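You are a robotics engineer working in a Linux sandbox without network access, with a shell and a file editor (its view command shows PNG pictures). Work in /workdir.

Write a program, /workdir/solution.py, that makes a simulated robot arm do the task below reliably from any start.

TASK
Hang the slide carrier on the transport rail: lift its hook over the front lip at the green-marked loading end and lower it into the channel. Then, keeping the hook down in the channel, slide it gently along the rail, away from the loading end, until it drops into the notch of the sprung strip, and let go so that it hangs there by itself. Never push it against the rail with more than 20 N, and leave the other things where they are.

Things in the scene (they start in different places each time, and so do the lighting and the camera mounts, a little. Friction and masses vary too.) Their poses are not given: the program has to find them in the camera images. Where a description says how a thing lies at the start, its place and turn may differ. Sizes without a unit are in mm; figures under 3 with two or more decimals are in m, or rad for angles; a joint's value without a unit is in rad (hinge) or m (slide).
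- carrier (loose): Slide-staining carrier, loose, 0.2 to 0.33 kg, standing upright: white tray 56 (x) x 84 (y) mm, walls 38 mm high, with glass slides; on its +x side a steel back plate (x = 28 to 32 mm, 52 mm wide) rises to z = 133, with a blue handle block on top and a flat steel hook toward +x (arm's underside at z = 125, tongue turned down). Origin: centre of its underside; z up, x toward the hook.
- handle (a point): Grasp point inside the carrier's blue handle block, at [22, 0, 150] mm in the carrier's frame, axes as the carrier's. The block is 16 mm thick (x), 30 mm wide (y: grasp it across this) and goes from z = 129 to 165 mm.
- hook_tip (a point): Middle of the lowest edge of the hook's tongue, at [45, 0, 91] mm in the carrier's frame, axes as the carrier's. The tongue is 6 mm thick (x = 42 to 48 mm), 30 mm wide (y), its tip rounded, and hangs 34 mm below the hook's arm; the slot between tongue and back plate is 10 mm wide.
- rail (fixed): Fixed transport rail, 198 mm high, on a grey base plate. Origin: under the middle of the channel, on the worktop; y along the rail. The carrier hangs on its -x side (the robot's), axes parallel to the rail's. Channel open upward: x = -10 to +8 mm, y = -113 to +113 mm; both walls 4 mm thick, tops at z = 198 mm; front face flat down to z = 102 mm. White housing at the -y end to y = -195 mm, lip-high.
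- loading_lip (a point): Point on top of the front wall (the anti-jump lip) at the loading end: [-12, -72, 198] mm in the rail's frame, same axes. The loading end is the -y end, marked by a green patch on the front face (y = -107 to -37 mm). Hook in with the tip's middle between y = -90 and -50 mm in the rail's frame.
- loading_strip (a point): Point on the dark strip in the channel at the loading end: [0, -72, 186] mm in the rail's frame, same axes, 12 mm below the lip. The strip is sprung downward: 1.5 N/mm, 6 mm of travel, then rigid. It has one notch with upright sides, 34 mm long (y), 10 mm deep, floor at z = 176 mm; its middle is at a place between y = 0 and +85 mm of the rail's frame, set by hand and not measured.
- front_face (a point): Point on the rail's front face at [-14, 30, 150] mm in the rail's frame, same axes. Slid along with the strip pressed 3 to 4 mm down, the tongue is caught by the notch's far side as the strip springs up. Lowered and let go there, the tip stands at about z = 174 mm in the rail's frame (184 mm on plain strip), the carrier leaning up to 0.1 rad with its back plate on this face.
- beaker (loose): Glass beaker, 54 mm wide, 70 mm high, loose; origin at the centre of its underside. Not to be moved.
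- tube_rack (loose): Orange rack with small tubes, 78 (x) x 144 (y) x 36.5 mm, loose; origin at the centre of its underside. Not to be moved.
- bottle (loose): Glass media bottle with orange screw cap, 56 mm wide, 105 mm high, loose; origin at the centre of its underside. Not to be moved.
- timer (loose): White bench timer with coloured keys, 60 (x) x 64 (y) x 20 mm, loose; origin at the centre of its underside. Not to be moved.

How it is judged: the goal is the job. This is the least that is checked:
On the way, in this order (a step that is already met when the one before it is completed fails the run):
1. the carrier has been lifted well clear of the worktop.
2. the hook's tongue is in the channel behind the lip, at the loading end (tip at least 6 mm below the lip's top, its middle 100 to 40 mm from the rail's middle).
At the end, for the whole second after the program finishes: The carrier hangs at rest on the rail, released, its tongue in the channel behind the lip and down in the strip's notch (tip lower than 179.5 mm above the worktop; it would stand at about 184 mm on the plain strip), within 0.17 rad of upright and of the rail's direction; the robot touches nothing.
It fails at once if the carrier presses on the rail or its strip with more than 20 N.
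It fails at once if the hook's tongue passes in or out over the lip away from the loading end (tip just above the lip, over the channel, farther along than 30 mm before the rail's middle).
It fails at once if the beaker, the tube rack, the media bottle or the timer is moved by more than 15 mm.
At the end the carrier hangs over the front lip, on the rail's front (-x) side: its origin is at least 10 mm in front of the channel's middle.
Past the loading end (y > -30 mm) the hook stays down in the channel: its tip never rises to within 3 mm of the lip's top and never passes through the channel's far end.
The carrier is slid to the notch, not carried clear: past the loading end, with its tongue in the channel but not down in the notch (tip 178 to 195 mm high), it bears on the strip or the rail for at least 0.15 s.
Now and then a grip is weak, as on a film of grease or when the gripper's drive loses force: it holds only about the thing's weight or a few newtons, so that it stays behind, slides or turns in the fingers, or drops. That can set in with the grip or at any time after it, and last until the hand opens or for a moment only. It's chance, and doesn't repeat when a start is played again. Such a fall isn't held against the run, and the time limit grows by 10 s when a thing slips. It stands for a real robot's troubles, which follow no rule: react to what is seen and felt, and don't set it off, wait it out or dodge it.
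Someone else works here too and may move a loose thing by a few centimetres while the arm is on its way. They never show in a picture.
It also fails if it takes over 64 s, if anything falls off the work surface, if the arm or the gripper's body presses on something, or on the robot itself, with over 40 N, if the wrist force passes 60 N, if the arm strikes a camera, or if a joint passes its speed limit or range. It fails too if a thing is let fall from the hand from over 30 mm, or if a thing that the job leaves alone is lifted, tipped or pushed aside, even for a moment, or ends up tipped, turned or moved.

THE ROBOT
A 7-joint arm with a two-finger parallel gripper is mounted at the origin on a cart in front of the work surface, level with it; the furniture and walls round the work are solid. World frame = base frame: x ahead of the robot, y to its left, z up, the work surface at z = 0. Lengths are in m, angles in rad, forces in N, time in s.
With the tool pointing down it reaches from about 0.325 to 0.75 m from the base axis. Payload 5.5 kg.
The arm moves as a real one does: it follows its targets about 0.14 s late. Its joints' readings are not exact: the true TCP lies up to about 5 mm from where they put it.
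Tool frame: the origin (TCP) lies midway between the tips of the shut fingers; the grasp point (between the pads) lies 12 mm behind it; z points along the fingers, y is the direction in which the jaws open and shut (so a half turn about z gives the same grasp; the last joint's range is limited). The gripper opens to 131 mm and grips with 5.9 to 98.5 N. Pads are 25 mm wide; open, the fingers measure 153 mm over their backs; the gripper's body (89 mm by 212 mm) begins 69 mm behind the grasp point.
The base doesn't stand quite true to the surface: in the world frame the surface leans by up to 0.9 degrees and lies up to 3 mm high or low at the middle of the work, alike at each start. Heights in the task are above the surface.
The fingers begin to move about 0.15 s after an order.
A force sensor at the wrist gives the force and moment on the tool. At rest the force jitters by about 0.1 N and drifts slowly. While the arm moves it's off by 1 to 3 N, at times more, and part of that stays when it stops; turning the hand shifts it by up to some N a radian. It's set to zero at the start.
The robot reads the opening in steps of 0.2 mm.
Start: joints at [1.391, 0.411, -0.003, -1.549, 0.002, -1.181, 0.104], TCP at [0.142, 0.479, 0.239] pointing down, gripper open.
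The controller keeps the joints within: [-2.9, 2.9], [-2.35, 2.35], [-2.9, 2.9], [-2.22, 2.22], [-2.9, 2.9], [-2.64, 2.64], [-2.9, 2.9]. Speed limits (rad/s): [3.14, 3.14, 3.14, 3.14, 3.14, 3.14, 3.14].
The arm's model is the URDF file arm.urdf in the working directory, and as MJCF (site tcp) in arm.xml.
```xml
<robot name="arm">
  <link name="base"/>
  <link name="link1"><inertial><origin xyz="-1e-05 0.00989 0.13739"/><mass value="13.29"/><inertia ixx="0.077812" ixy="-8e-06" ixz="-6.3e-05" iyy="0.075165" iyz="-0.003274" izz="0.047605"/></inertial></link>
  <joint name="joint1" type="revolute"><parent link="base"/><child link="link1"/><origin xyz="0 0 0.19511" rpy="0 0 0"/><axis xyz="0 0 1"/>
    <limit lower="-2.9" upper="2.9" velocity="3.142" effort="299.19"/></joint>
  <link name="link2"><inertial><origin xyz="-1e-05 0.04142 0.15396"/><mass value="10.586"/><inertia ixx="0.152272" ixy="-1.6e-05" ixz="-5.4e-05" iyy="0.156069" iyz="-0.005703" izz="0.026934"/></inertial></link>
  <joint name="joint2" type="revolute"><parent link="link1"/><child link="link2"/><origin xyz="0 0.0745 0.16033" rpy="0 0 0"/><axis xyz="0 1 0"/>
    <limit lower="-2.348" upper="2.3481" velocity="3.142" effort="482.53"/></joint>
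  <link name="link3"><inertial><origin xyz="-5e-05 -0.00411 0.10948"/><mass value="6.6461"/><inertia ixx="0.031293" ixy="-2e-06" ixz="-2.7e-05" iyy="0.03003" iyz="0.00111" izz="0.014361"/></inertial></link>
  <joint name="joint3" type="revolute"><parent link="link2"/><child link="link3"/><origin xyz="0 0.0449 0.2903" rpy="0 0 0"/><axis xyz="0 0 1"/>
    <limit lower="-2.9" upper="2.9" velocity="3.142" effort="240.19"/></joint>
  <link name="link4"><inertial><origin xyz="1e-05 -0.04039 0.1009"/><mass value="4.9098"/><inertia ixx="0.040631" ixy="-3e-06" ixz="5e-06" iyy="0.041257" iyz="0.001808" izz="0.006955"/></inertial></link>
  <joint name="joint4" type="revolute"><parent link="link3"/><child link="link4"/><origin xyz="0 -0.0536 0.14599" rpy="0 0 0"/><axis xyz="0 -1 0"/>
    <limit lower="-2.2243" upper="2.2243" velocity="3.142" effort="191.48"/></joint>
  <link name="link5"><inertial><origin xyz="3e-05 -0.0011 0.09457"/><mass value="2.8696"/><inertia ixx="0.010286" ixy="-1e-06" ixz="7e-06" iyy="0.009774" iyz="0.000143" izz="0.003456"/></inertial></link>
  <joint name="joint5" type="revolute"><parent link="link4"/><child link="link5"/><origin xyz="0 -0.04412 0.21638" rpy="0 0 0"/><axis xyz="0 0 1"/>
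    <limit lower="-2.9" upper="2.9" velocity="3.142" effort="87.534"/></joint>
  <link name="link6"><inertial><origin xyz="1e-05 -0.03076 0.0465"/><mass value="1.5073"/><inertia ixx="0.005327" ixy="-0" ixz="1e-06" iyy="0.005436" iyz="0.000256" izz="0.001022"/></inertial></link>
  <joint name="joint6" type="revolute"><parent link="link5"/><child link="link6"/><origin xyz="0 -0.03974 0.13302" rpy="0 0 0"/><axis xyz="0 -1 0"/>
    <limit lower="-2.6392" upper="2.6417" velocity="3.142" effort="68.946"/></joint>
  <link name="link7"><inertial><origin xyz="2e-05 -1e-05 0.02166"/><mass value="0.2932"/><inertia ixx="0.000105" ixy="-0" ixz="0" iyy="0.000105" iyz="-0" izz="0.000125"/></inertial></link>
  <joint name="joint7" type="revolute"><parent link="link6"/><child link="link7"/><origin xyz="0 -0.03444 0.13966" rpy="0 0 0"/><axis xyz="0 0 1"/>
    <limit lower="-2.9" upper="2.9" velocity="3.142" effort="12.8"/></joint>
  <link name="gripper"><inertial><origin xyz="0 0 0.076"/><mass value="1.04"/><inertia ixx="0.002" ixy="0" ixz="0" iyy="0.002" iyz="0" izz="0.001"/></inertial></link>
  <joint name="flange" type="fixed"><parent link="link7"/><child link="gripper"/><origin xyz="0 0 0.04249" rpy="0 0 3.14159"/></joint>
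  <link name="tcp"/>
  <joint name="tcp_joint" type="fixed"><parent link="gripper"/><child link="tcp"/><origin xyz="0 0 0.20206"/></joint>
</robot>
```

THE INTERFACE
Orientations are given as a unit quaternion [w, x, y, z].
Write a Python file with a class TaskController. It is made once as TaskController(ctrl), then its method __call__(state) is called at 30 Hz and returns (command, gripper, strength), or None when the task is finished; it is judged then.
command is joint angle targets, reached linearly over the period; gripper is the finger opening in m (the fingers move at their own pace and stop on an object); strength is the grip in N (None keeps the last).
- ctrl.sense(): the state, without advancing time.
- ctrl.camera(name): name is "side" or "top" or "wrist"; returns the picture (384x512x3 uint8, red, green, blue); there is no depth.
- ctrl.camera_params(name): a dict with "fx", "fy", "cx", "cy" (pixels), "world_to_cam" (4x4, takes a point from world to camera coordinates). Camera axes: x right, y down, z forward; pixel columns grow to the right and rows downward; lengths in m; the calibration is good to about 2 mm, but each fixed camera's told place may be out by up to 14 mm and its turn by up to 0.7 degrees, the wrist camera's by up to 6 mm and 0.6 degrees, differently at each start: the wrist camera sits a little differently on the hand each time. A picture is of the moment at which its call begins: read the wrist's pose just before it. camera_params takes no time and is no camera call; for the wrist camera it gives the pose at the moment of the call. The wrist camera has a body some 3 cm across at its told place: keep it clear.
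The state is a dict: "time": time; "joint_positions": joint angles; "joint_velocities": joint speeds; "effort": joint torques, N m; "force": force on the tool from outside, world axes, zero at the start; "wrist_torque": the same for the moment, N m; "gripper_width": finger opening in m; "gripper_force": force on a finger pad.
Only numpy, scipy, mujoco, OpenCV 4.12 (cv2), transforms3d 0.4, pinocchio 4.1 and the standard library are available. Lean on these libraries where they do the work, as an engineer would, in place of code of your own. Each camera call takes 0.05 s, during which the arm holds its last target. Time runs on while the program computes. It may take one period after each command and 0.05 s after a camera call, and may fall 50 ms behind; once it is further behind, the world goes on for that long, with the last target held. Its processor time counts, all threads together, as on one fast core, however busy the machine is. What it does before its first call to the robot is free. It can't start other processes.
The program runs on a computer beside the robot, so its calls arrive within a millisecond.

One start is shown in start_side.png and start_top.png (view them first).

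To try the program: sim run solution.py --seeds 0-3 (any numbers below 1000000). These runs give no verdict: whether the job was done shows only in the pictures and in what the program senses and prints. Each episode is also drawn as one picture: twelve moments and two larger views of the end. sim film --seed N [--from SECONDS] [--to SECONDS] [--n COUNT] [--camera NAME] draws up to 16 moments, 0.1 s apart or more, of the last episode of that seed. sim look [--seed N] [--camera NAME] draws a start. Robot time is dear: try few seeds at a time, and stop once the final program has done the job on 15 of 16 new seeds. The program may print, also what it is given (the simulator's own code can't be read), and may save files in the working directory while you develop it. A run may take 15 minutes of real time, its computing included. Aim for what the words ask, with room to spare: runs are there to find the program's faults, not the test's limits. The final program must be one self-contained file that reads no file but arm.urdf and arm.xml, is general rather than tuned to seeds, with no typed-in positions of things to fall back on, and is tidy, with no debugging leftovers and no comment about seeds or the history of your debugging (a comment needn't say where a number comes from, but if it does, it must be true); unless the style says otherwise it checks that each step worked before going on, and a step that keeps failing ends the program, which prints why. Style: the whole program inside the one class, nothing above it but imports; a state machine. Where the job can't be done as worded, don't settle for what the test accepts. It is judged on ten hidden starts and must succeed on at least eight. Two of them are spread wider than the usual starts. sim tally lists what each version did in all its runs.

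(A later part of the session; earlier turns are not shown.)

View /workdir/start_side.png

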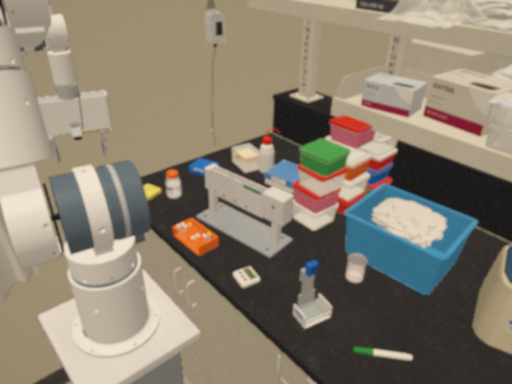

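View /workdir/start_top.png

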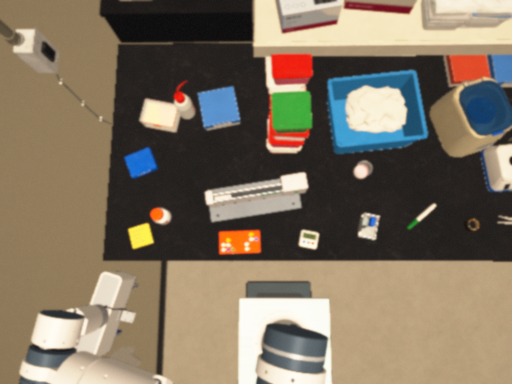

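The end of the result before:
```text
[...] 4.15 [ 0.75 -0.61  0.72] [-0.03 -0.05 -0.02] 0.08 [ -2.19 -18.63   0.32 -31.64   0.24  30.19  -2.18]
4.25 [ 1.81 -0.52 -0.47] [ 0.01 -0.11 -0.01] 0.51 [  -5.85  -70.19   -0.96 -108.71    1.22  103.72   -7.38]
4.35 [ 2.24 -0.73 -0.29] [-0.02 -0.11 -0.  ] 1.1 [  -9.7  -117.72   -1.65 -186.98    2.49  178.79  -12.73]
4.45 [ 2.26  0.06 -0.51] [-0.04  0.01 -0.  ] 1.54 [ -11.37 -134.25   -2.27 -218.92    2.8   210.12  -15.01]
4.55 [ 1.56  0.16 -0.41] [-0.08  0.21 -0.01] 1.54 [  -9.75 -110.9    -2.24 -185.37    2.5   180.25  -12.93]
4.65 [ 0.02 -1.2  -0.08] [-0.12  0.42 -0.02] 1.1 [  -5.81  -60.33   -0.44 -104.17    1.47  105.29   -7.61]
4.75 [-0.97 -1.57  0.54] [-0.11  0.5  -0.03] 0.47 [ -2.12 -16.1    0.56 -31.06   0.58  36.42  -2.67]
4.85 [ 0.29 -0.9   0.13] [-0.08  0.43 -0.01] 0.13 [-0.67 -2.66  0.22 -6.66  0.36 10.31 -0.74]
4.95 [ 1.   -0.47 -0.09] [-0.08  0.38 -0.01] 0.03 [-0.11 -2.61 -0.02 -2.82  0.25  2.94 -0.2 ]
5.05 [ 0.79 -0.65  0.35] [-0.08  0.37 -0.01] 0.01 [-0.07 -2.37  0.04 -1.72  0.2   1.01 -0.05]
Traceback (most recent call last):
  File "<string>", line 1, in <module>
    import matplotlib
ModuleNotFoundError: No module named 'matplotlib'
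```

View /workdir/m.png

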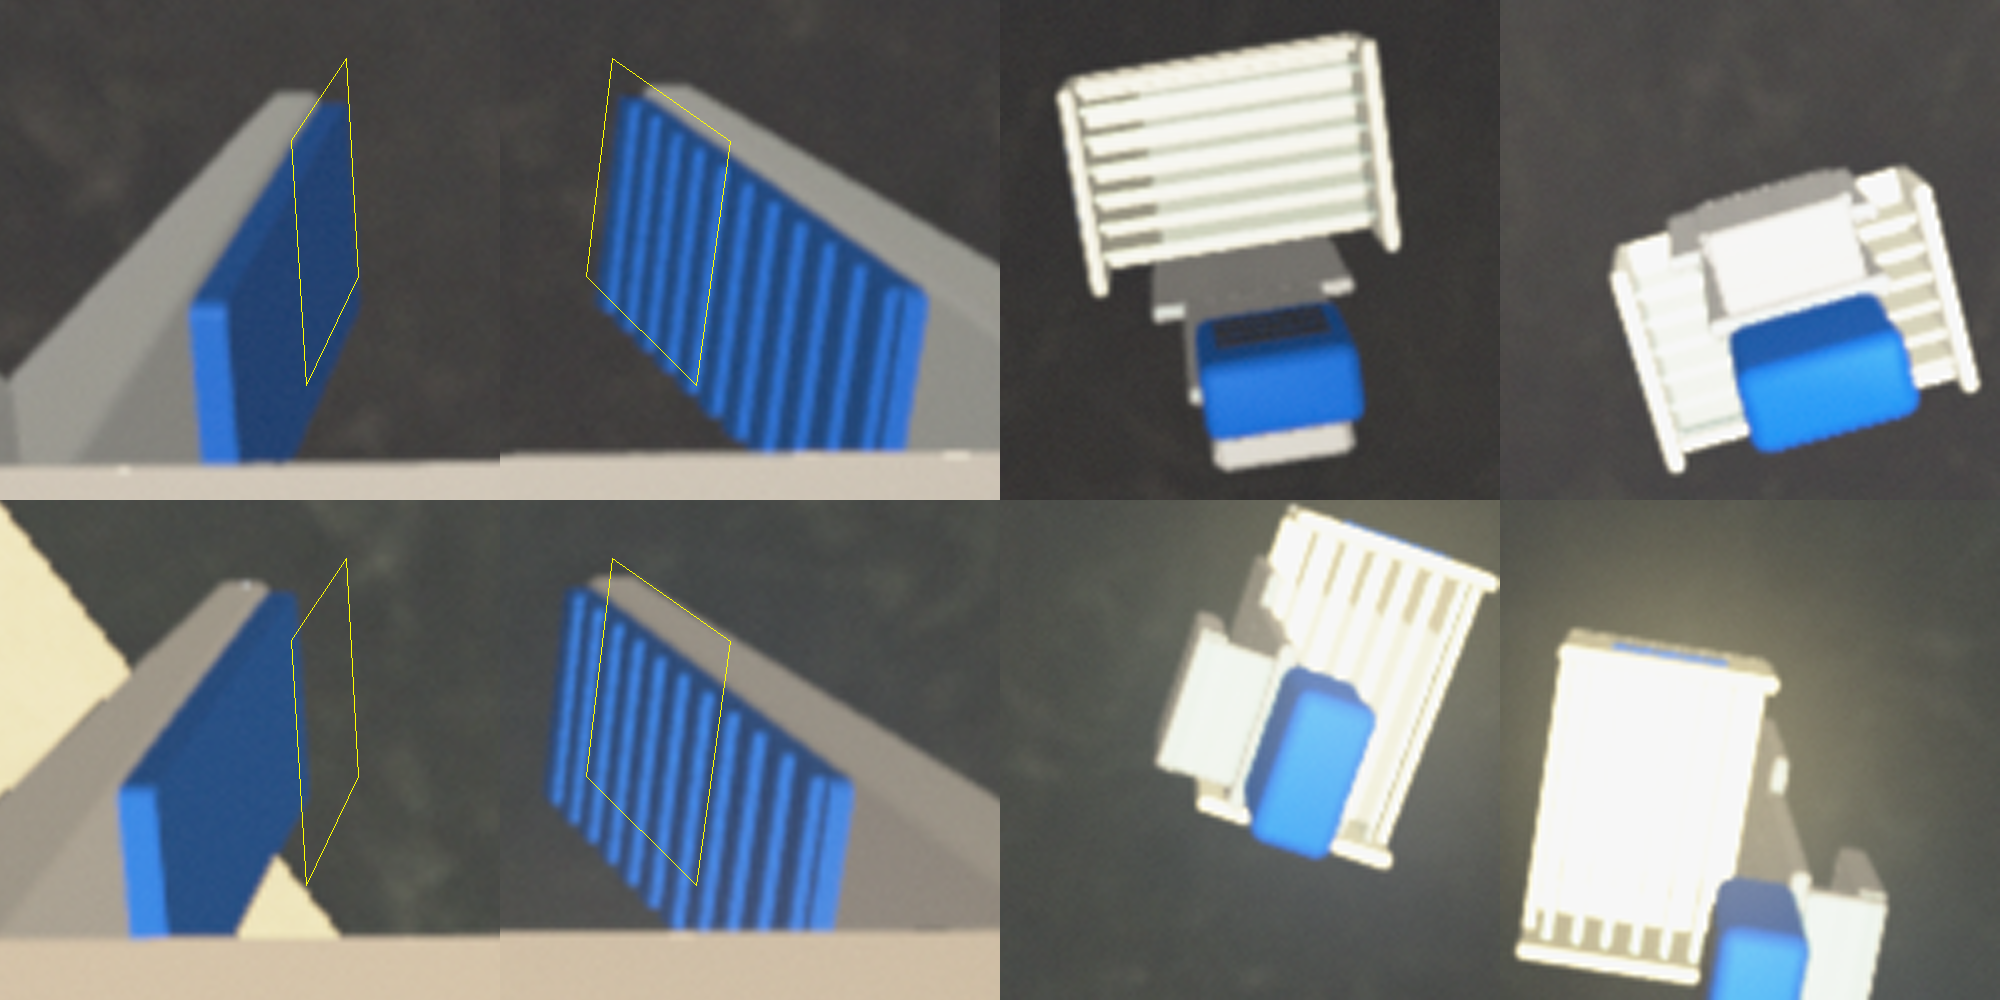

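```bash
cd /workdir; cat > dev/vis.py <<'E'
import itertools
import cv2, numpy as np
from scipy.spatial.transform import Rotation
class V:
    BLUE, WHITE, STEEL, SCREEN = range(4)
    CARRIER = [
        (14, 30, -15, 15, 129, 165, BLUE),
        (28, 32, -26, 26, 0, 133, STEEL),
        (32, 48, -15, 15, 125, 131, STEEL),
        (42, 48, -15, 15, 93, 125, STEEL),
        (-28, 28, -42, -39, 0, 38, WHITE),
        (-28, 28, 39, 42, 0, 38, WHITE),
        (-28, 21, -39, 39, 0, 34, WHITE)]
    RAIL = [
        (-14, -10, -113, 113, 102, 198, STEEL),
        (8, 12, -113, 113, 102, 198, STEEL),
        (-15, 37, -195, -113, 130, 198, STEEL),
        (-15, 26, 113, 135, 130, 198, STEEL)]
    PAD=[11.5,50,4]
    CORNERS = np.array(list(itertools.product((0, 1), repeat=3)))
    EDGES = [(a, b) for a in range(8) for b in range(a) if (a ^ b) in (1, 2, 4)]
    def model(self, boxes, step=.004):
        b=np.array(boxes,float); lo,hi=b[:,0:6:2]/1000,b[:,1:6:2]/1000
        corners=lo[:,None]+self.CORNERS*(hi-lo)[:,None]
        pts,dirs=[],[]
        for c in corners:
            for i,j in self.EDGES:
                L=np.linalg.norm(c[j]-c[i]); 
                if L<.007: continue
                u=np.linspace(.003,L-.003,int(min(L/step,30))+1)[:,None]; d=(c[j]-c[i])/L
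                pts.append(c[i]+u*d); dirs.append(np.tile(d,(len(u),1)))
        return dict(lo=lo,hi=hi,kind=b[:,6].astype(int),corners=corners,points=np.vstack(pts),dirs=np.vstack(dirs))
    def pads(self,w):
        h=500*w;a,L,t=self.PAD
        return self.model([(-a,a,h,h+t,-L,0,self.BLUE),(-a,a,-h-t,-h,-L,0,self.BLUE)])
    @staticmethod
    def apply(T,X): return X@T[:3,:3].T+T[:3,3]
    @staticmethod
    def pose(p=(0,0,0),r=(0,0,0)):
        T=np.eye(4);T[:3,:3]=Rotation.from_rotvec(r).as_matrix();T[:3,3]=p;return T
    def view(self,im,p,corr=np.eye(4),tool=None):
        f=im.astype(np.float32)
        W=p['world_to_cam'] if tool is None else p['world_to_cam']@tool@corr@np.linalg.inv(tool)
        return dict(im=im,K=np.array([[p['fx'],0,p['cx']],[0,p['fy'],p['cy']],[0,0,1]]),W=W,tool=tool,
          blue=np.clip(f[...,2]-f[...,0],0,110),grey=f[...,1].copy())
    def project(self,v,X):
        c=self.apply(v['W'],X)@v['K'].T;return c[...,:2]/c[...,2:]
    def cast(self,m,eye,rays):
        a=(m['lo']-eye)/rays[:,None];b=(m['hi']-eye)/rays[:,None]
        near=np.minimum(a,b);t=near.max(2);t[(t>np.maximum(a,b).min(2))|(t<0)]=np.inf
        k=t.argmin(1);i=np.arange(len(k))
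        return t[i,k],k,near[i,k].argmax(1)
    def outline(self,m,v,T):
        C=v['W']@T;inv=np.linalg.inv(C);eye=inv[:3,3]
        X,D=m['points'],m['dirs']
        seen=self.cast(m,eye,X-eye+1e-9)[0]>.997
        X,D=X[seen],D[seen]
        px=self.project(v,self.apply(T,X));t=self.project(v,self.apply(T,X+.001*D))-px
        n=t[:,::-1]*[1,-1]/np.linalg.norm(t,axis=1,keepdims=True)
        up=np.abs(T[2,:3]).argmax();sides=[]
        for s in (-1,1):
            rays=np.c_[px+1.5*s*n,np.ones(len(px))]@np.linalg.inv(v['K']).T@inv[:3,:3].T
            d,k,axis=self.cast(m,eye,rays);kind=np.where(np.isfinite(d),m['kind'][k],-1)
            sides.append((kind,np.select([kind==self.WHITE,kind==self.STEEL],[2,1+(axis==up)],0)))
        (ka,sa),(kb,sb)=sides
        blue=(ka==self.BLUE).astype(int)-(kb==self.BLUE)
        sign=np.where(blue!=0,blue,np.sign(sa-sb))
        keep=(sign!=0)&(ka!=self.SCREEN)&(kb!=self.SCREEN)&(px>4).all(1)&(px<[507,288]).all(1)
        return X[keep],px[keep],(n*sign[:,None])[keep],blue[keep]!=0
    def match(self,v,px,n,blue,reach):
        s=np.arange(-reach-1,reach+1.1,.5);g=(px[:,None]+s[:,None]*n[:,None]).astype(np.float32)
        prof=np.where(blue[:,None],*[cv2.remap(v[k],g,None,cv2.INTER_LINEAR,borderMode=cv2.BORDER_REPLICATE) for k in ('blue','grey')])
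        drop=prof[:,:-4]-prof[:,4:];s=s[2:-2]
        k=(drop*np.exp(-.5*(s/reach)**2)).argmax(1);i=np.arange(len(k))
        w=np.maximum(drop-.5*drop[i,k][:,None],0)*(np.abs(s-s[k][:,None])<=1.5)
        return (w@s)/(w.sum(1)+1e-9),drop[i,k]>18
    def fit(self,m,views,T0,sigma,reaches=(8,6,4,3,3),pivot=(0,0,0)):
        P=self.pose(pivot);Pi=np.linalg.inv(P);x=np.zeros(6);prior=np.diag(1/np.square(sigma))
        at=lambda x:T0@P@self.pose(x[:3],x[3:])@Pi
        for reach in reaches:
            T=at(x);Js,rs,ok=[],[],[]
            for v in views:
                X,px,n,blue=self.outline(m,v,T)
                if not len(X): continue
                r,good=self.match(v,px,n,blue,reach)
                J=np.stack([((self.project(v,self.apply(at(x+1e-5*e),X))-px)*n).sum(1)/1e-5 for e in np.eye(6)],1)
                Js.append(J);rs.append(r);ok.append(good)
            J,r,ok=np.vstack(Js),np.concatenate(rs),np.concatenate(ok);dx=np.zeros(6)
            for scale in (reach,reach/2,reach/4):
                w=.3*ok/(1+((r-J@dx)/scale)**2)
                dx=np.linalg.solve(J.T*w@J+prior,J.T*w@r-prior@x)
            x+=dx
        e=(r-J@dx);self.rms=np.sqrt(np.mean(np.minimum(e[ok]**2,2)))
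        return at(x),np.mean(ok&(np.abs(e)<1.2))
    def draw(self,m,v,T,S=4,half=None):
        X,px,n,blue=self.outline(m,v,T)
        b=cv2.resize(v['im'],None,fx=S,fy=S,interpolation=cv2.INTER_CUBIC)
        for p,bl in zip(px,blue): cv2.circle(b,tuple(np.int32((p+.5)*S)),2,(255,255,0) if bl else (255,0,0),-1)
        if half:
            c=np.clip((px.min(0)+px.max(0))/2,half,[512-half,384-half]).astype(int);b=b[(c[1]-half)*S:(c[1]+half)*S,(c[0]-half)*S:(c[0]+half)*S]
        return b
E
cat > dev/t1.py <<'E'
import sys;sys.path.insert(0,'dev')
from vis import *;import pickle,time
np.set_printoptions(precision=2,suppress=True,linewidth=150)
s=V();o=[];oc=[]
def show(T): return np.r_[T[:3,3]*1000,np.degrees(Rotation.from_matrix(T[:3,:3]).as_euler('xyz'))]
for k in (0,1):
    vs,_=pickle.load(open(f'data/p1_{k}.pkl','rb'))
    def padfit(i):
        im,p,T,t=vs[i];v=s.view(im,p);F,q=s.fit(s.pads(.1311),[v],T,[.004]*3+[.006]*3,(16,12,8,4,3,3),pivot=(.073,-.024,-.181));return np.linalg.inv(T)@F,q,v,F
    best=[]
    for a in (11,11.5,12,12.5):
      for L in (46,48,50,52,54):
        for th in (3,4):
          s.PAD=[a,L,th];c,q,v,F=padfit(8);best.append((round(s.rms,3),a,L,th,round(q,2)))
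    print(sorted(best)[:4]);s.PAD=list(sorted(best)[0][1:4])
    for i in (0,2,8,9): c,q,v,F=padfit(i);print('pad',show(c),q)
    c,q,v,F=padfit(8);o.append(s.draw(s.pads(.1311),v,F,3)[600:930])
    V_=[s.view(im,p,c,T) for im,p,T,t in vs]
    R0=s.pose([.604,.048,0],[0,0,.13]) if k==0 else s.pose([.493,.065,0],[0,0,.24])
    m=s.model(s.RAIL)
    R,q=s.fit(m,V_[1:6],R0,[.02,.02,.004,.01,.01,.1],(30,20,12,8,6,4,3,3),pivot=(0,0,.198));print('rail',show(R),q)
    for i in range(1,6):
        t=time.time();Ri,q=s.fit(m,[V_[i]],R,[.02,.02,.002,.005,.005,.1],pivot=(0,0,.198));print(i,show(Ri),q,time.time()-t)
    o.append(s.draw(m,V_[3],R,3)[200:600])
    m=s.model(s.CARRIER)
    h,yaw=((.545,-.346),2.7) if k==0 else ((.469,-.332),.62)
    for i in range(6,11):
        b=V_[i]['blue'][:,200:390]>80;b[:60]=0;b[290:]=0;b[:120,-60:]=0;b[:,-20:]=0;yy,xx=np.nonzero(b);inv=np.linalg.inv(V_[i]['W']);ray=inv[:3,:3]@np.linalg.solve(V_[i]['K'],[np.median(xx)+200,np.median(yy),1])
        hp=inv[:3,3]+ray*(.15-inv[2,3])/ray[2]
        C=s.pose([*hp[:2],0],[0,0,yaw])@s.pose([-.022,0,0])
        C,q=s.fit(m,[V_[i]],C,[.02,.02,.004,.01,.01,.3],(10,8,6,4,3,3),pivot=(.022,0,.15));print('car',show(C@s.pose([.022,0,.15])),q)
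        oc.append(s.draw(m,V_[i],C,3,64))
cv2.imwrite('m.png',np.vstack(o)[...,::-1]);cv2.imwrite('m0.png',np.vstack([np.hstack(oc[:5]),np.hstack(oc[5:])])[...,::-1])
E
python3 dev/t1.py
```

View /workdir/m.png

View /workdir/m0.png

```text
[(np.float64(0.327), 11.5, 48, 3, np.float64(1.0)), (np.float64(0.334), 11.5, 54, 3, np.float64(0.91)), (np.float64(0.433), 11.5, 52, 3, np.float64(0.91)), (np.float64(0.438), 11.5, 46, 3, np.float64(1.0))]
pad [-3.05  0.57 -1.35  0.1  -0.1  -0.06] 0.9310344827586207
pad [-3.1   0.58 -1.22  0.08 -0.09 -0.04] 0.9827586206896551
pad [-3.16  0.61 -1.27  0.09 -0.11 -0.13] 1.0
pad [-3.06  0.67 -1.4   0.08 -0.09 -0.17] 0.7894736842105263
rail [602.43  53.04  -3.06   0.41  -1.16   7.62] 0.5561128526645768
1 [602.64  55.05  -3.61   0.38  -1.14   7.79] 0.6158357771260997 0.010750770568847656
2 [602.44  52.84  -3.27   0.32  -1.25   7.68] 0.7155172413793104 0.010200023651123047
3 [601.47  52.93  -3.12   0.61  -0.88   7.69] 0.5142118863049095 0.010696172714233398
4 [603.49  51.86  -2.92   0.39  -1.16   7.44] 0.6961325966850829 0.008305549621582031
5 [602.87  54.18  -2.63   0.57  -1.45   7.54] 0.7245508982035929 0.010604381561279297
car [ 546.55 -340.89  149.96   -0.29    0.51  154.35] 0.6666666666666666
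car [ 545.38 -341.21  149.94   -0.34    0.4   154.55] 0.8178294573643411
car [ 543.48 -342.49  146.31   -0.31    0.08  154.67] 0.6748251748251748
car [ 544.88 -343.05  145.18    0.04   -0.26  155.55] 0.5618374558303887
car [ 556.36 -345.89  148.88   -0.37   -0.56  134.43] 0.31932773109243695
[(np.float64(0.389), 11.5, 46, 3, np.float64(1.0)), (np.float64(0.397), 11.5, 54, 3, np.float64(0.88)), (np.float64(0.448), 11.5, 52, 3, np.float64(0.9)), (np.float64(0.451), 11.5, 48, 3, np.float64(0.95))]
pad [-2.19 -5.14 -2.44  0.15 -0.05 -0.06] 0.9642857142857143
pad [-2.26 -5.15 -2.49  0.17 -0.08 -0.04] 1.0
pad [-2.31 -5.03 -2.05  0.11 -0.09  0.02] 1.0
pad [-2.31 -5.01 -2.05  0.11 -0.1   0.01] 0.9642857142857143
rail [493.02  47.22  -2.91  -0.24   4.02  13.69] 0.5498432601880878
1 [492.81  49.98  -3.5   -0.19   4.11  13.94] 0.6639344262295082 0.010627269744873047
2 [489.53  46.46  -3.62  -0.27   4.95  13.81] 0.6863753213367609 0.009466409683227539
3 [493.56  47.23  -3.51  -0.14   3.97  13.76] 0.6299435028248588 0.010866641998291016
4 [493.4   44.26  -3.68  -0.36   4.14  13.74] 0.688715953307393 0.009943246841430664
5 [488.79  45.9   -5.62  -0.27   4.97  13.82] 0.6992084432717678 0.009362936019897461
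car [ 480.4  -348.94  141.99   -0.21   -0.71   37.64] 0.62
car [ 479.65 -347.82  143.18   -0.81   -0.46   37.9 ] 0.603112840466926
car [ 480.   -351.16  141.35   -0.07   -0.66   36.55] 0.6238532110091743
car [ 480.8  -349.83  146.26   -0.02   -0.38   37.91] 0.5984848484848485
car [ 481.25 -349.85  145.96   -0.03   -0.21   38.58] 0.6018099547511312
```

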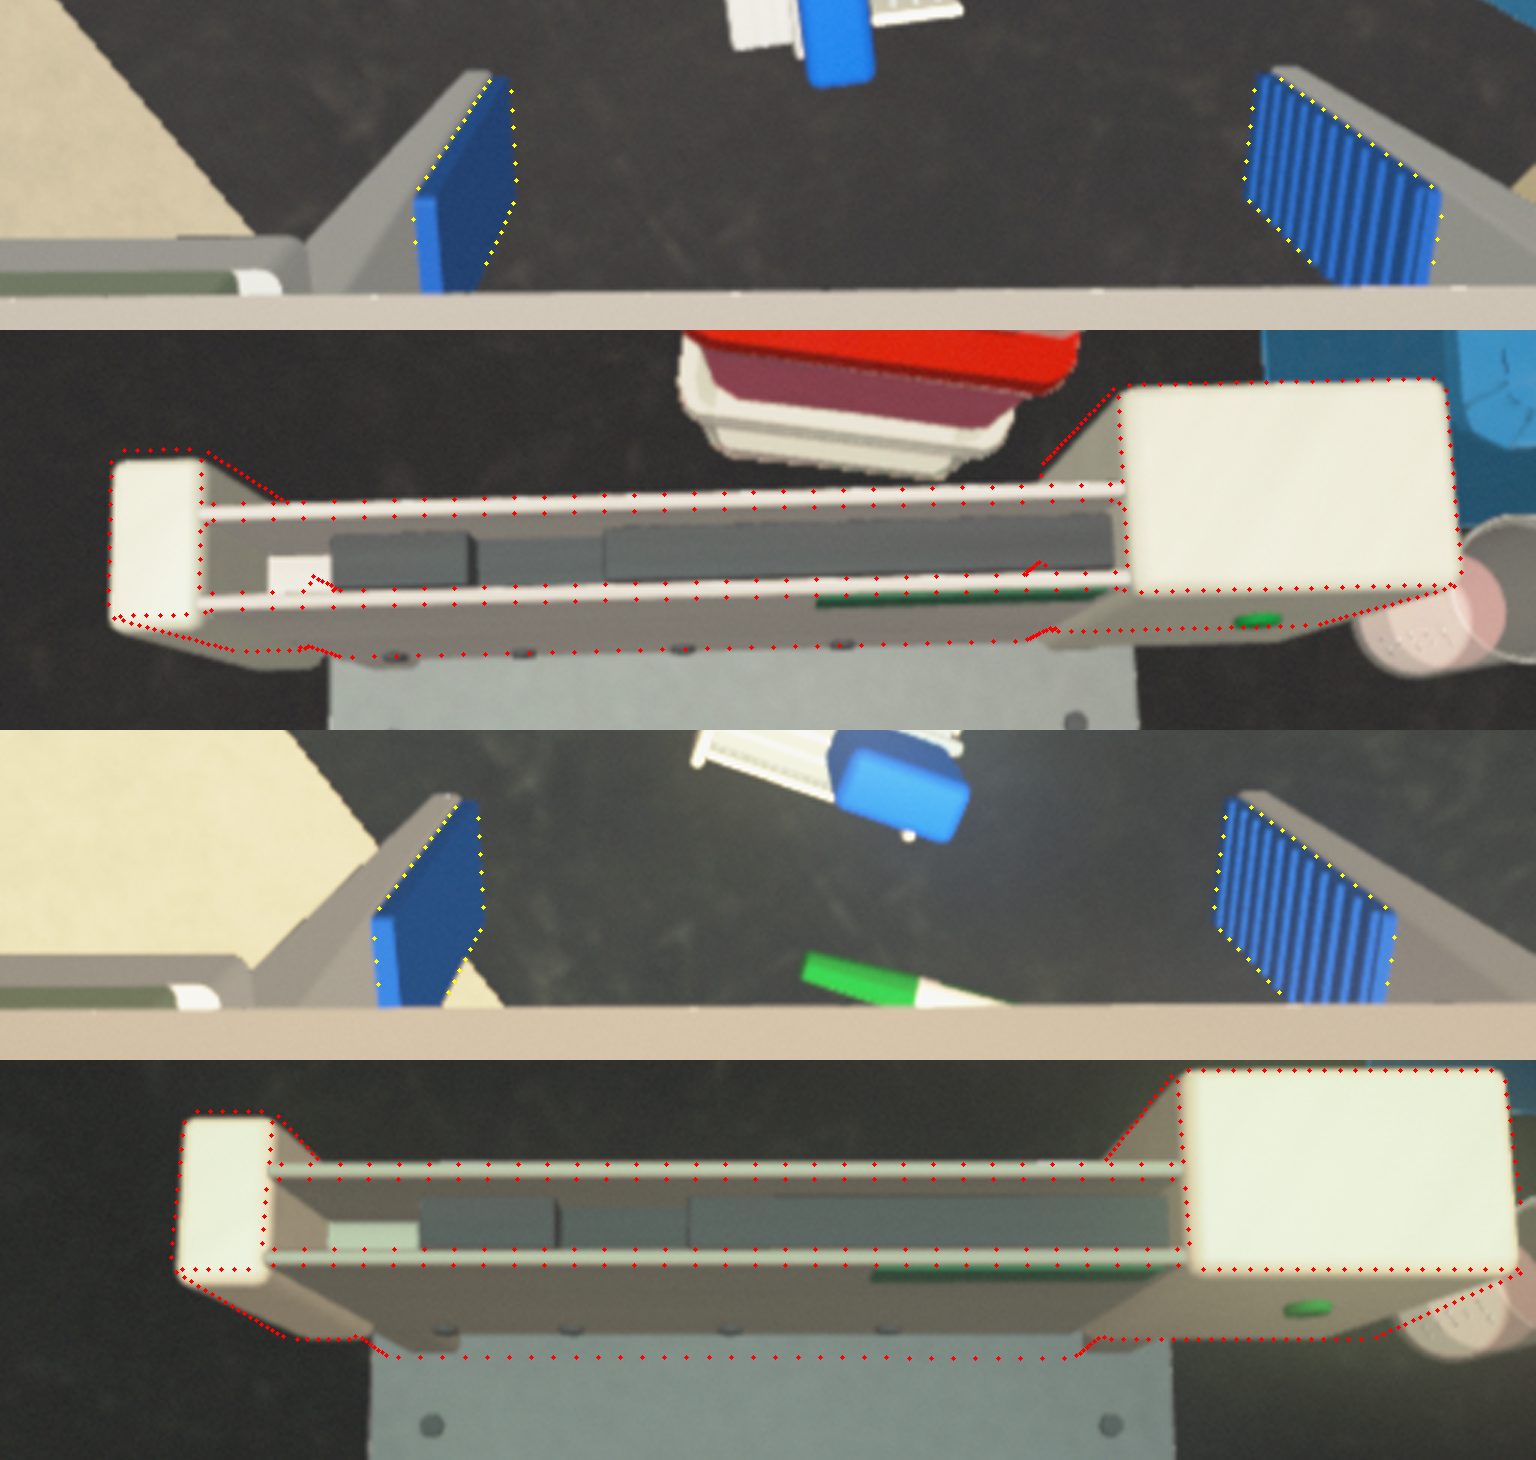

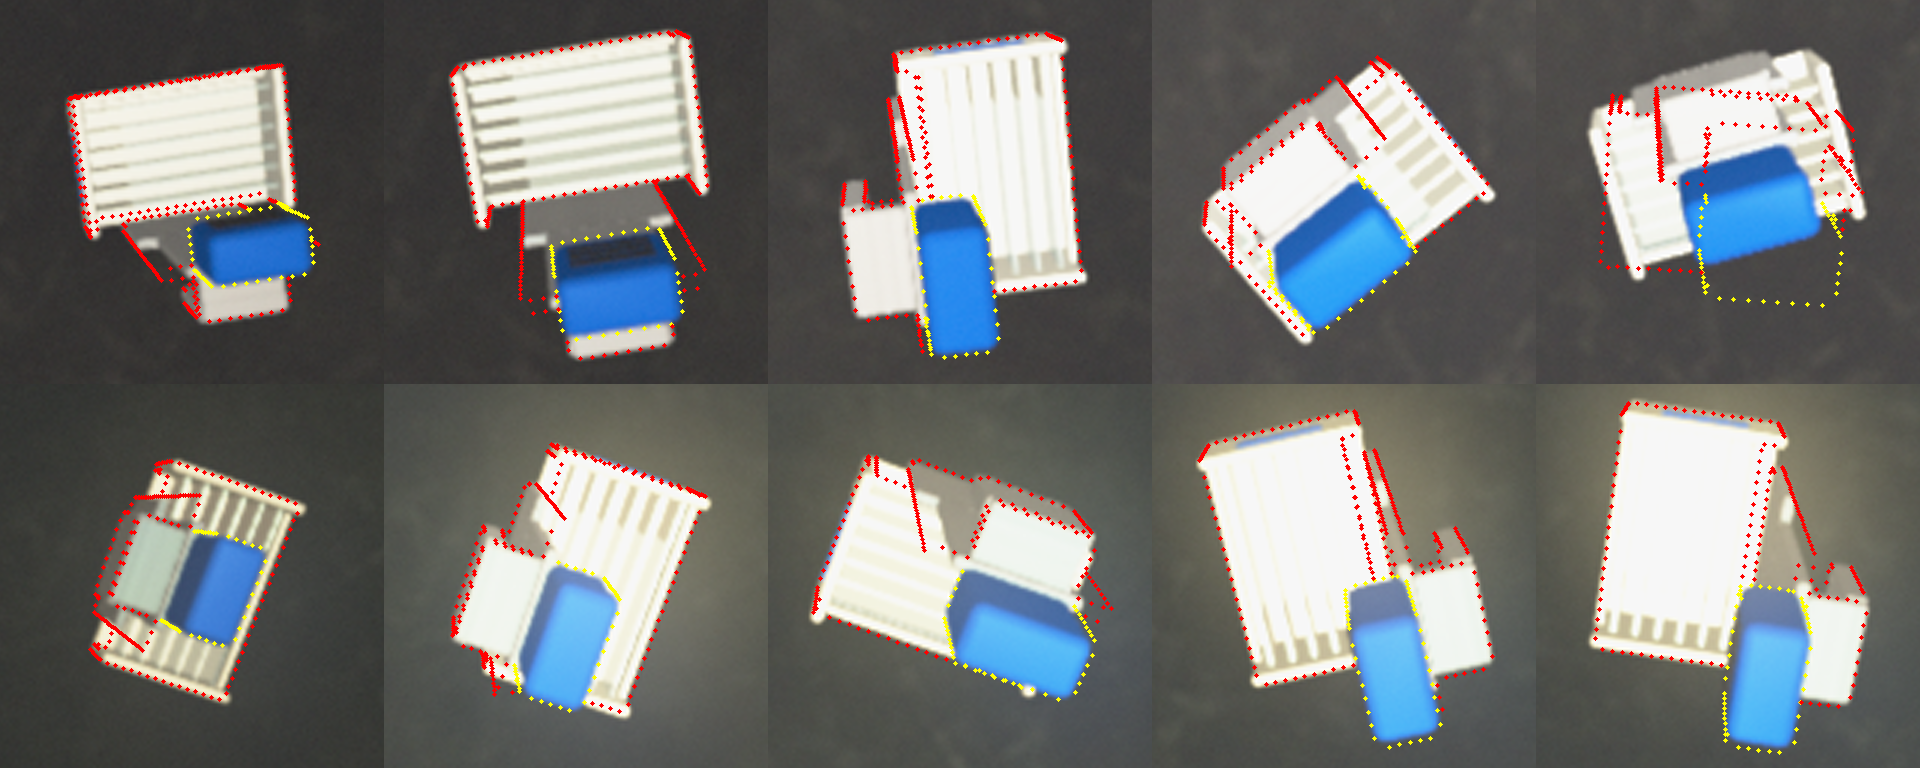

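```bash
cd /workdir; cat > dev/t2.py <<'E'
import sys;sys.path.insert(0,'dev')
from vis import *;import pickle,time
np.set_printoptions(precision=2,suppress=True,linewidth=150)
s=V();s.PAD=[11.5,48,3]
def show(T): return np.r_[T[:3,3]*1000,np.degrees(Rotation.from_matrix(T[:3,:3]).as_euler('xyz'))]
VS=[]
for k in (0,1):
    vs,_=pickle.load(open(f'data/p1_{k}.pkl','rb'))
    im,p,T,t=vs[8];v=s.view(im,p);F,q=s.fit(s.pads(.1311),[v],T,[.004]*3+[.006]*3,(16,12,8,4,3,3),pivot=(.073,-.024,-.181));c=np.linalg.inv(T)@F
    VS.append([s.view(im,p,c,T) for im,p,T,t in vs])
def car(p): return s.model([(14+p['r'],30-p['r'],-15+p['r'],15-p['r'],129,p['ht'],0),(28,32,-26,26,p['pb'],p['sh'],2),(28,32,-p['nk'],p['nk'],p['sh'],133,2),(32,48,-15,15,125,p['at'],2),(42,48,-15,15,p['tt'],125,2),
  (-28,28,-42,-p['w'],0,38,1),(-28,28,p['w'],42,0,38,1),(p['s0'],p['s1'],-p['w'],p['w'],0,p['sz'],1)])
def rail(p): return s.model([(-14,-10,-113,113,197.9,198,2),(8,12,-113,113,197.9,198,2),(p['h0'],p['h1'],p['hy'],-113,197.9,198,2),(p['e0'],p['e1'],113,p['ey'],197.9,198,2)])
def cost(m,items):
    e=[]
    for v,T in items:
        X,px,n,b=s.outline(m,v,T);r,g=s.match(v,px,n,b,4);e.append(np.where(g,np.minimum(r**2,3),3))
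    return np.concatenate(e).mean()
def opt(f,p,items,sig,piv,steps):
    for it in range(3):
        for x in items: x[1]=s.fit(f(p),[x[0]],x[1],sig,pivot=piv)[0]
        for k in p:
            st=steps.get(k,1);p[k]=min([p[k]+d*st for d in (0,-1,1,-2,2,-4,4)],key=lambda x:cost(f({**p,k:x}),items))
        print(p,cost(f(p),items))
    for x in items: print(show(x[1]@s.pose(piv)),s.fit(f(p),[x[0]],x[1],sig,pivot=piv)[1])
C=[s.pose([.545,-.342,.147],[0,0,2.70])@s.pose([-.022,0,-.15]),s.pose([.480,-.349,.146],[0,0,.66])@s.pose([-.022,0,-.15])]
items=[[VS[k][i],C[k]] for k in (0,1) for i in range(6,11)]
p=dict(r=.25,ht=165,pb=4,sh=88,nk=18,at=131,tt=93,w=39,s0=-27,s1=21,sz=34)
opt(car,p,items,[.02,.02,.002,.003,.003,.3],(.022,0,.15),dict(r=.25,sh=2,pb=2,ht=.5))
oc=[s.draw(car(p),v,T,3,64) for v,T in items];cv2.imwrite('m0.png',np.vstack([np.hstack(oc[:5]),np.hstack(oc[5:])])[...,::-1])
R=[s.pose([.6024,.053,.195],[0,0,.133])@s.pose([0,0,-.198]),s.pose([.492,.047,.195],[0,0,.24])@s.pose([0,0,-.198])]
items=[[VS[k][i],R[k]] for k in (0,1) for i in range(1,6)]
p=dict(h0=-15,h1=37,hy=-195,e0=-17,e1=23,ey=135)
opt(rail,p,items,[.02,.02,.004,.003,.001,.1],(0,0,.198),{k:.5 for k in p})
for k in (0,1):
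  for idx in ([1,2,3,4,5],[1,5],[2,5],[2,3]): T,q=s.fit(rail(p),[VS[k][i] for i in idx],R[k],[.02,.02,.004,.006,.001,.1],pivot=(0,0,.198));print(idx,show(T@s.pose([0,0,.198])),q)
E
python3 dev/t2.py
```

View /workdir/m0.png

```text
{'r': 0.5, 'ht': 165.5, 'pb': 2, 'sh': 80, 'nk': 18, 'at': 130, 'tt': 91, 'w': 43, 's0': -27, 's1': 25, 'sz': 32} 0.8463417940237717
{'r': 0.5, 'ht': 165.0, 'pb': 2, 'sh': 76, 'nk': 18, 'at': 129, 'tt': 90, 'w': 43, 's0': -28, 's1': 29, 'sz': 28} 0.6200205511385247
{'r': 0.5, 'ht': 165.0, 'pb': 0, 'sh': 68, 'nk': 18, 'at': 129, 'tt': 90, 'w': 43, 's0': -28, 's1': 29, 'sz': 27} 0.5518282478849407
[ 546.37 -340.97  149.01   -0.14    0.51  154.15] 0.8558558558558559
[ 545.07 -341.01  148.99   -0.29    0.31  154.53] 0.9051383399209486
[ 543.27 -342.43  147.1    -0.09    0.26  154.68] 0.9283154121863799
[ 544.89 -342.97  146.89    0.26    0.    155.23] 0.914179104477612
[ 545.5  -343.12  145.85    0.11    0.14  153.72] 0.8951612903225806
[ 480.09 -349.22  142.06   -0.25   -0.22   37.39] 0.9040590405904059
[ 479.88 -347.92  145.92   -0.37   -0.17   37.97] 0.8741496598639455
[ 479.84 -350.99  143.04   -0.22   -0.39   37.57] 0.8921161825726142
[ 481.3  -350.35  145.74   -0.16   -0.01   37.34] 0.8917910447761194
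[ 481.71 -350.06  145.87   -0.14    0.11   37.45] 0.8795180722891566
{'h0': -15.5, 'h1': 37.0, 'hy': -194.5, 'e0': -17.0, 'e1': 23.5, 'ey': 135.0} 1.0955736967913579
{'h0': -15.5, 'h1': 37.0, 'hy': -194.5, 'e0': -16.5, 'e1': 25.5, 'ey': 135.5} 1.1169554844554885
{'h0': -15.5, 'h1': 37.0, 'hy': -194.5, 'e0': -16.5, 'e1': 26.5, 'ey': 135.5} 1.087525148746977
[598.91  53.28 194.14   0.09   0.     7.72] 0.9838709677419355
[598.38  51.27 194.54   0.08   0.     7.66] 0.9902676399026764
[598.9   50.52 194.77   0.34   0.     7.62] 0.9241071428571429
[599.48  49.99 192.89  -0.01   0.     7.6 ] 0.9921568627450981
[597.96  51.23 194.3    0.21   0.01   7.68] 0.9725274725274725
[482.54  46.82 193.49   0.02  -0.    15.66] 0.18611111111111112
[484.45  45.87 193.57   0.02  -0.    13.73] 0.39195979899497485
[485.83  45.14 193.77   0.13   0.    13.86] 0.4988662131519274
[489.83  44.84 162.2    0.05  -0.    14.2 ] 0.4722222222222222
[483.66  45.22 191.7    0.14   0.    13.68] 0.3888888888888889
[1, 2, 3, 4, 5] [598.72  51.05 194.92   0.24   0.01   7.62] 0.8522727272727273
[1, 5] [598.72  52.56 196.45   0.27   0.     7.52] 0.8337874659400545
[2, 5] [598.18  51.14 194.37   0.26   0.     7.65] 0.9884020618556701
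[2, 3] [598.63  50.76 195.12   0.29   0.     7.62] 0.9439252336448598
[1, 2, 3, 4, 5] [485.    45.86 194.75   0.04   0.    13.86] 0.36323851203501095
[1, 5] [484.48  47.26 195.81   0.27   0.    13.6 ] 0.3021680216802168
[2, 5] [484.1   45.73 193.27   0.25   0.    13.64] 0.3883248730964467
[2, 3] [485.17  45.35 194.78   0.16   0.    13.89] 0.4040767386091127
```

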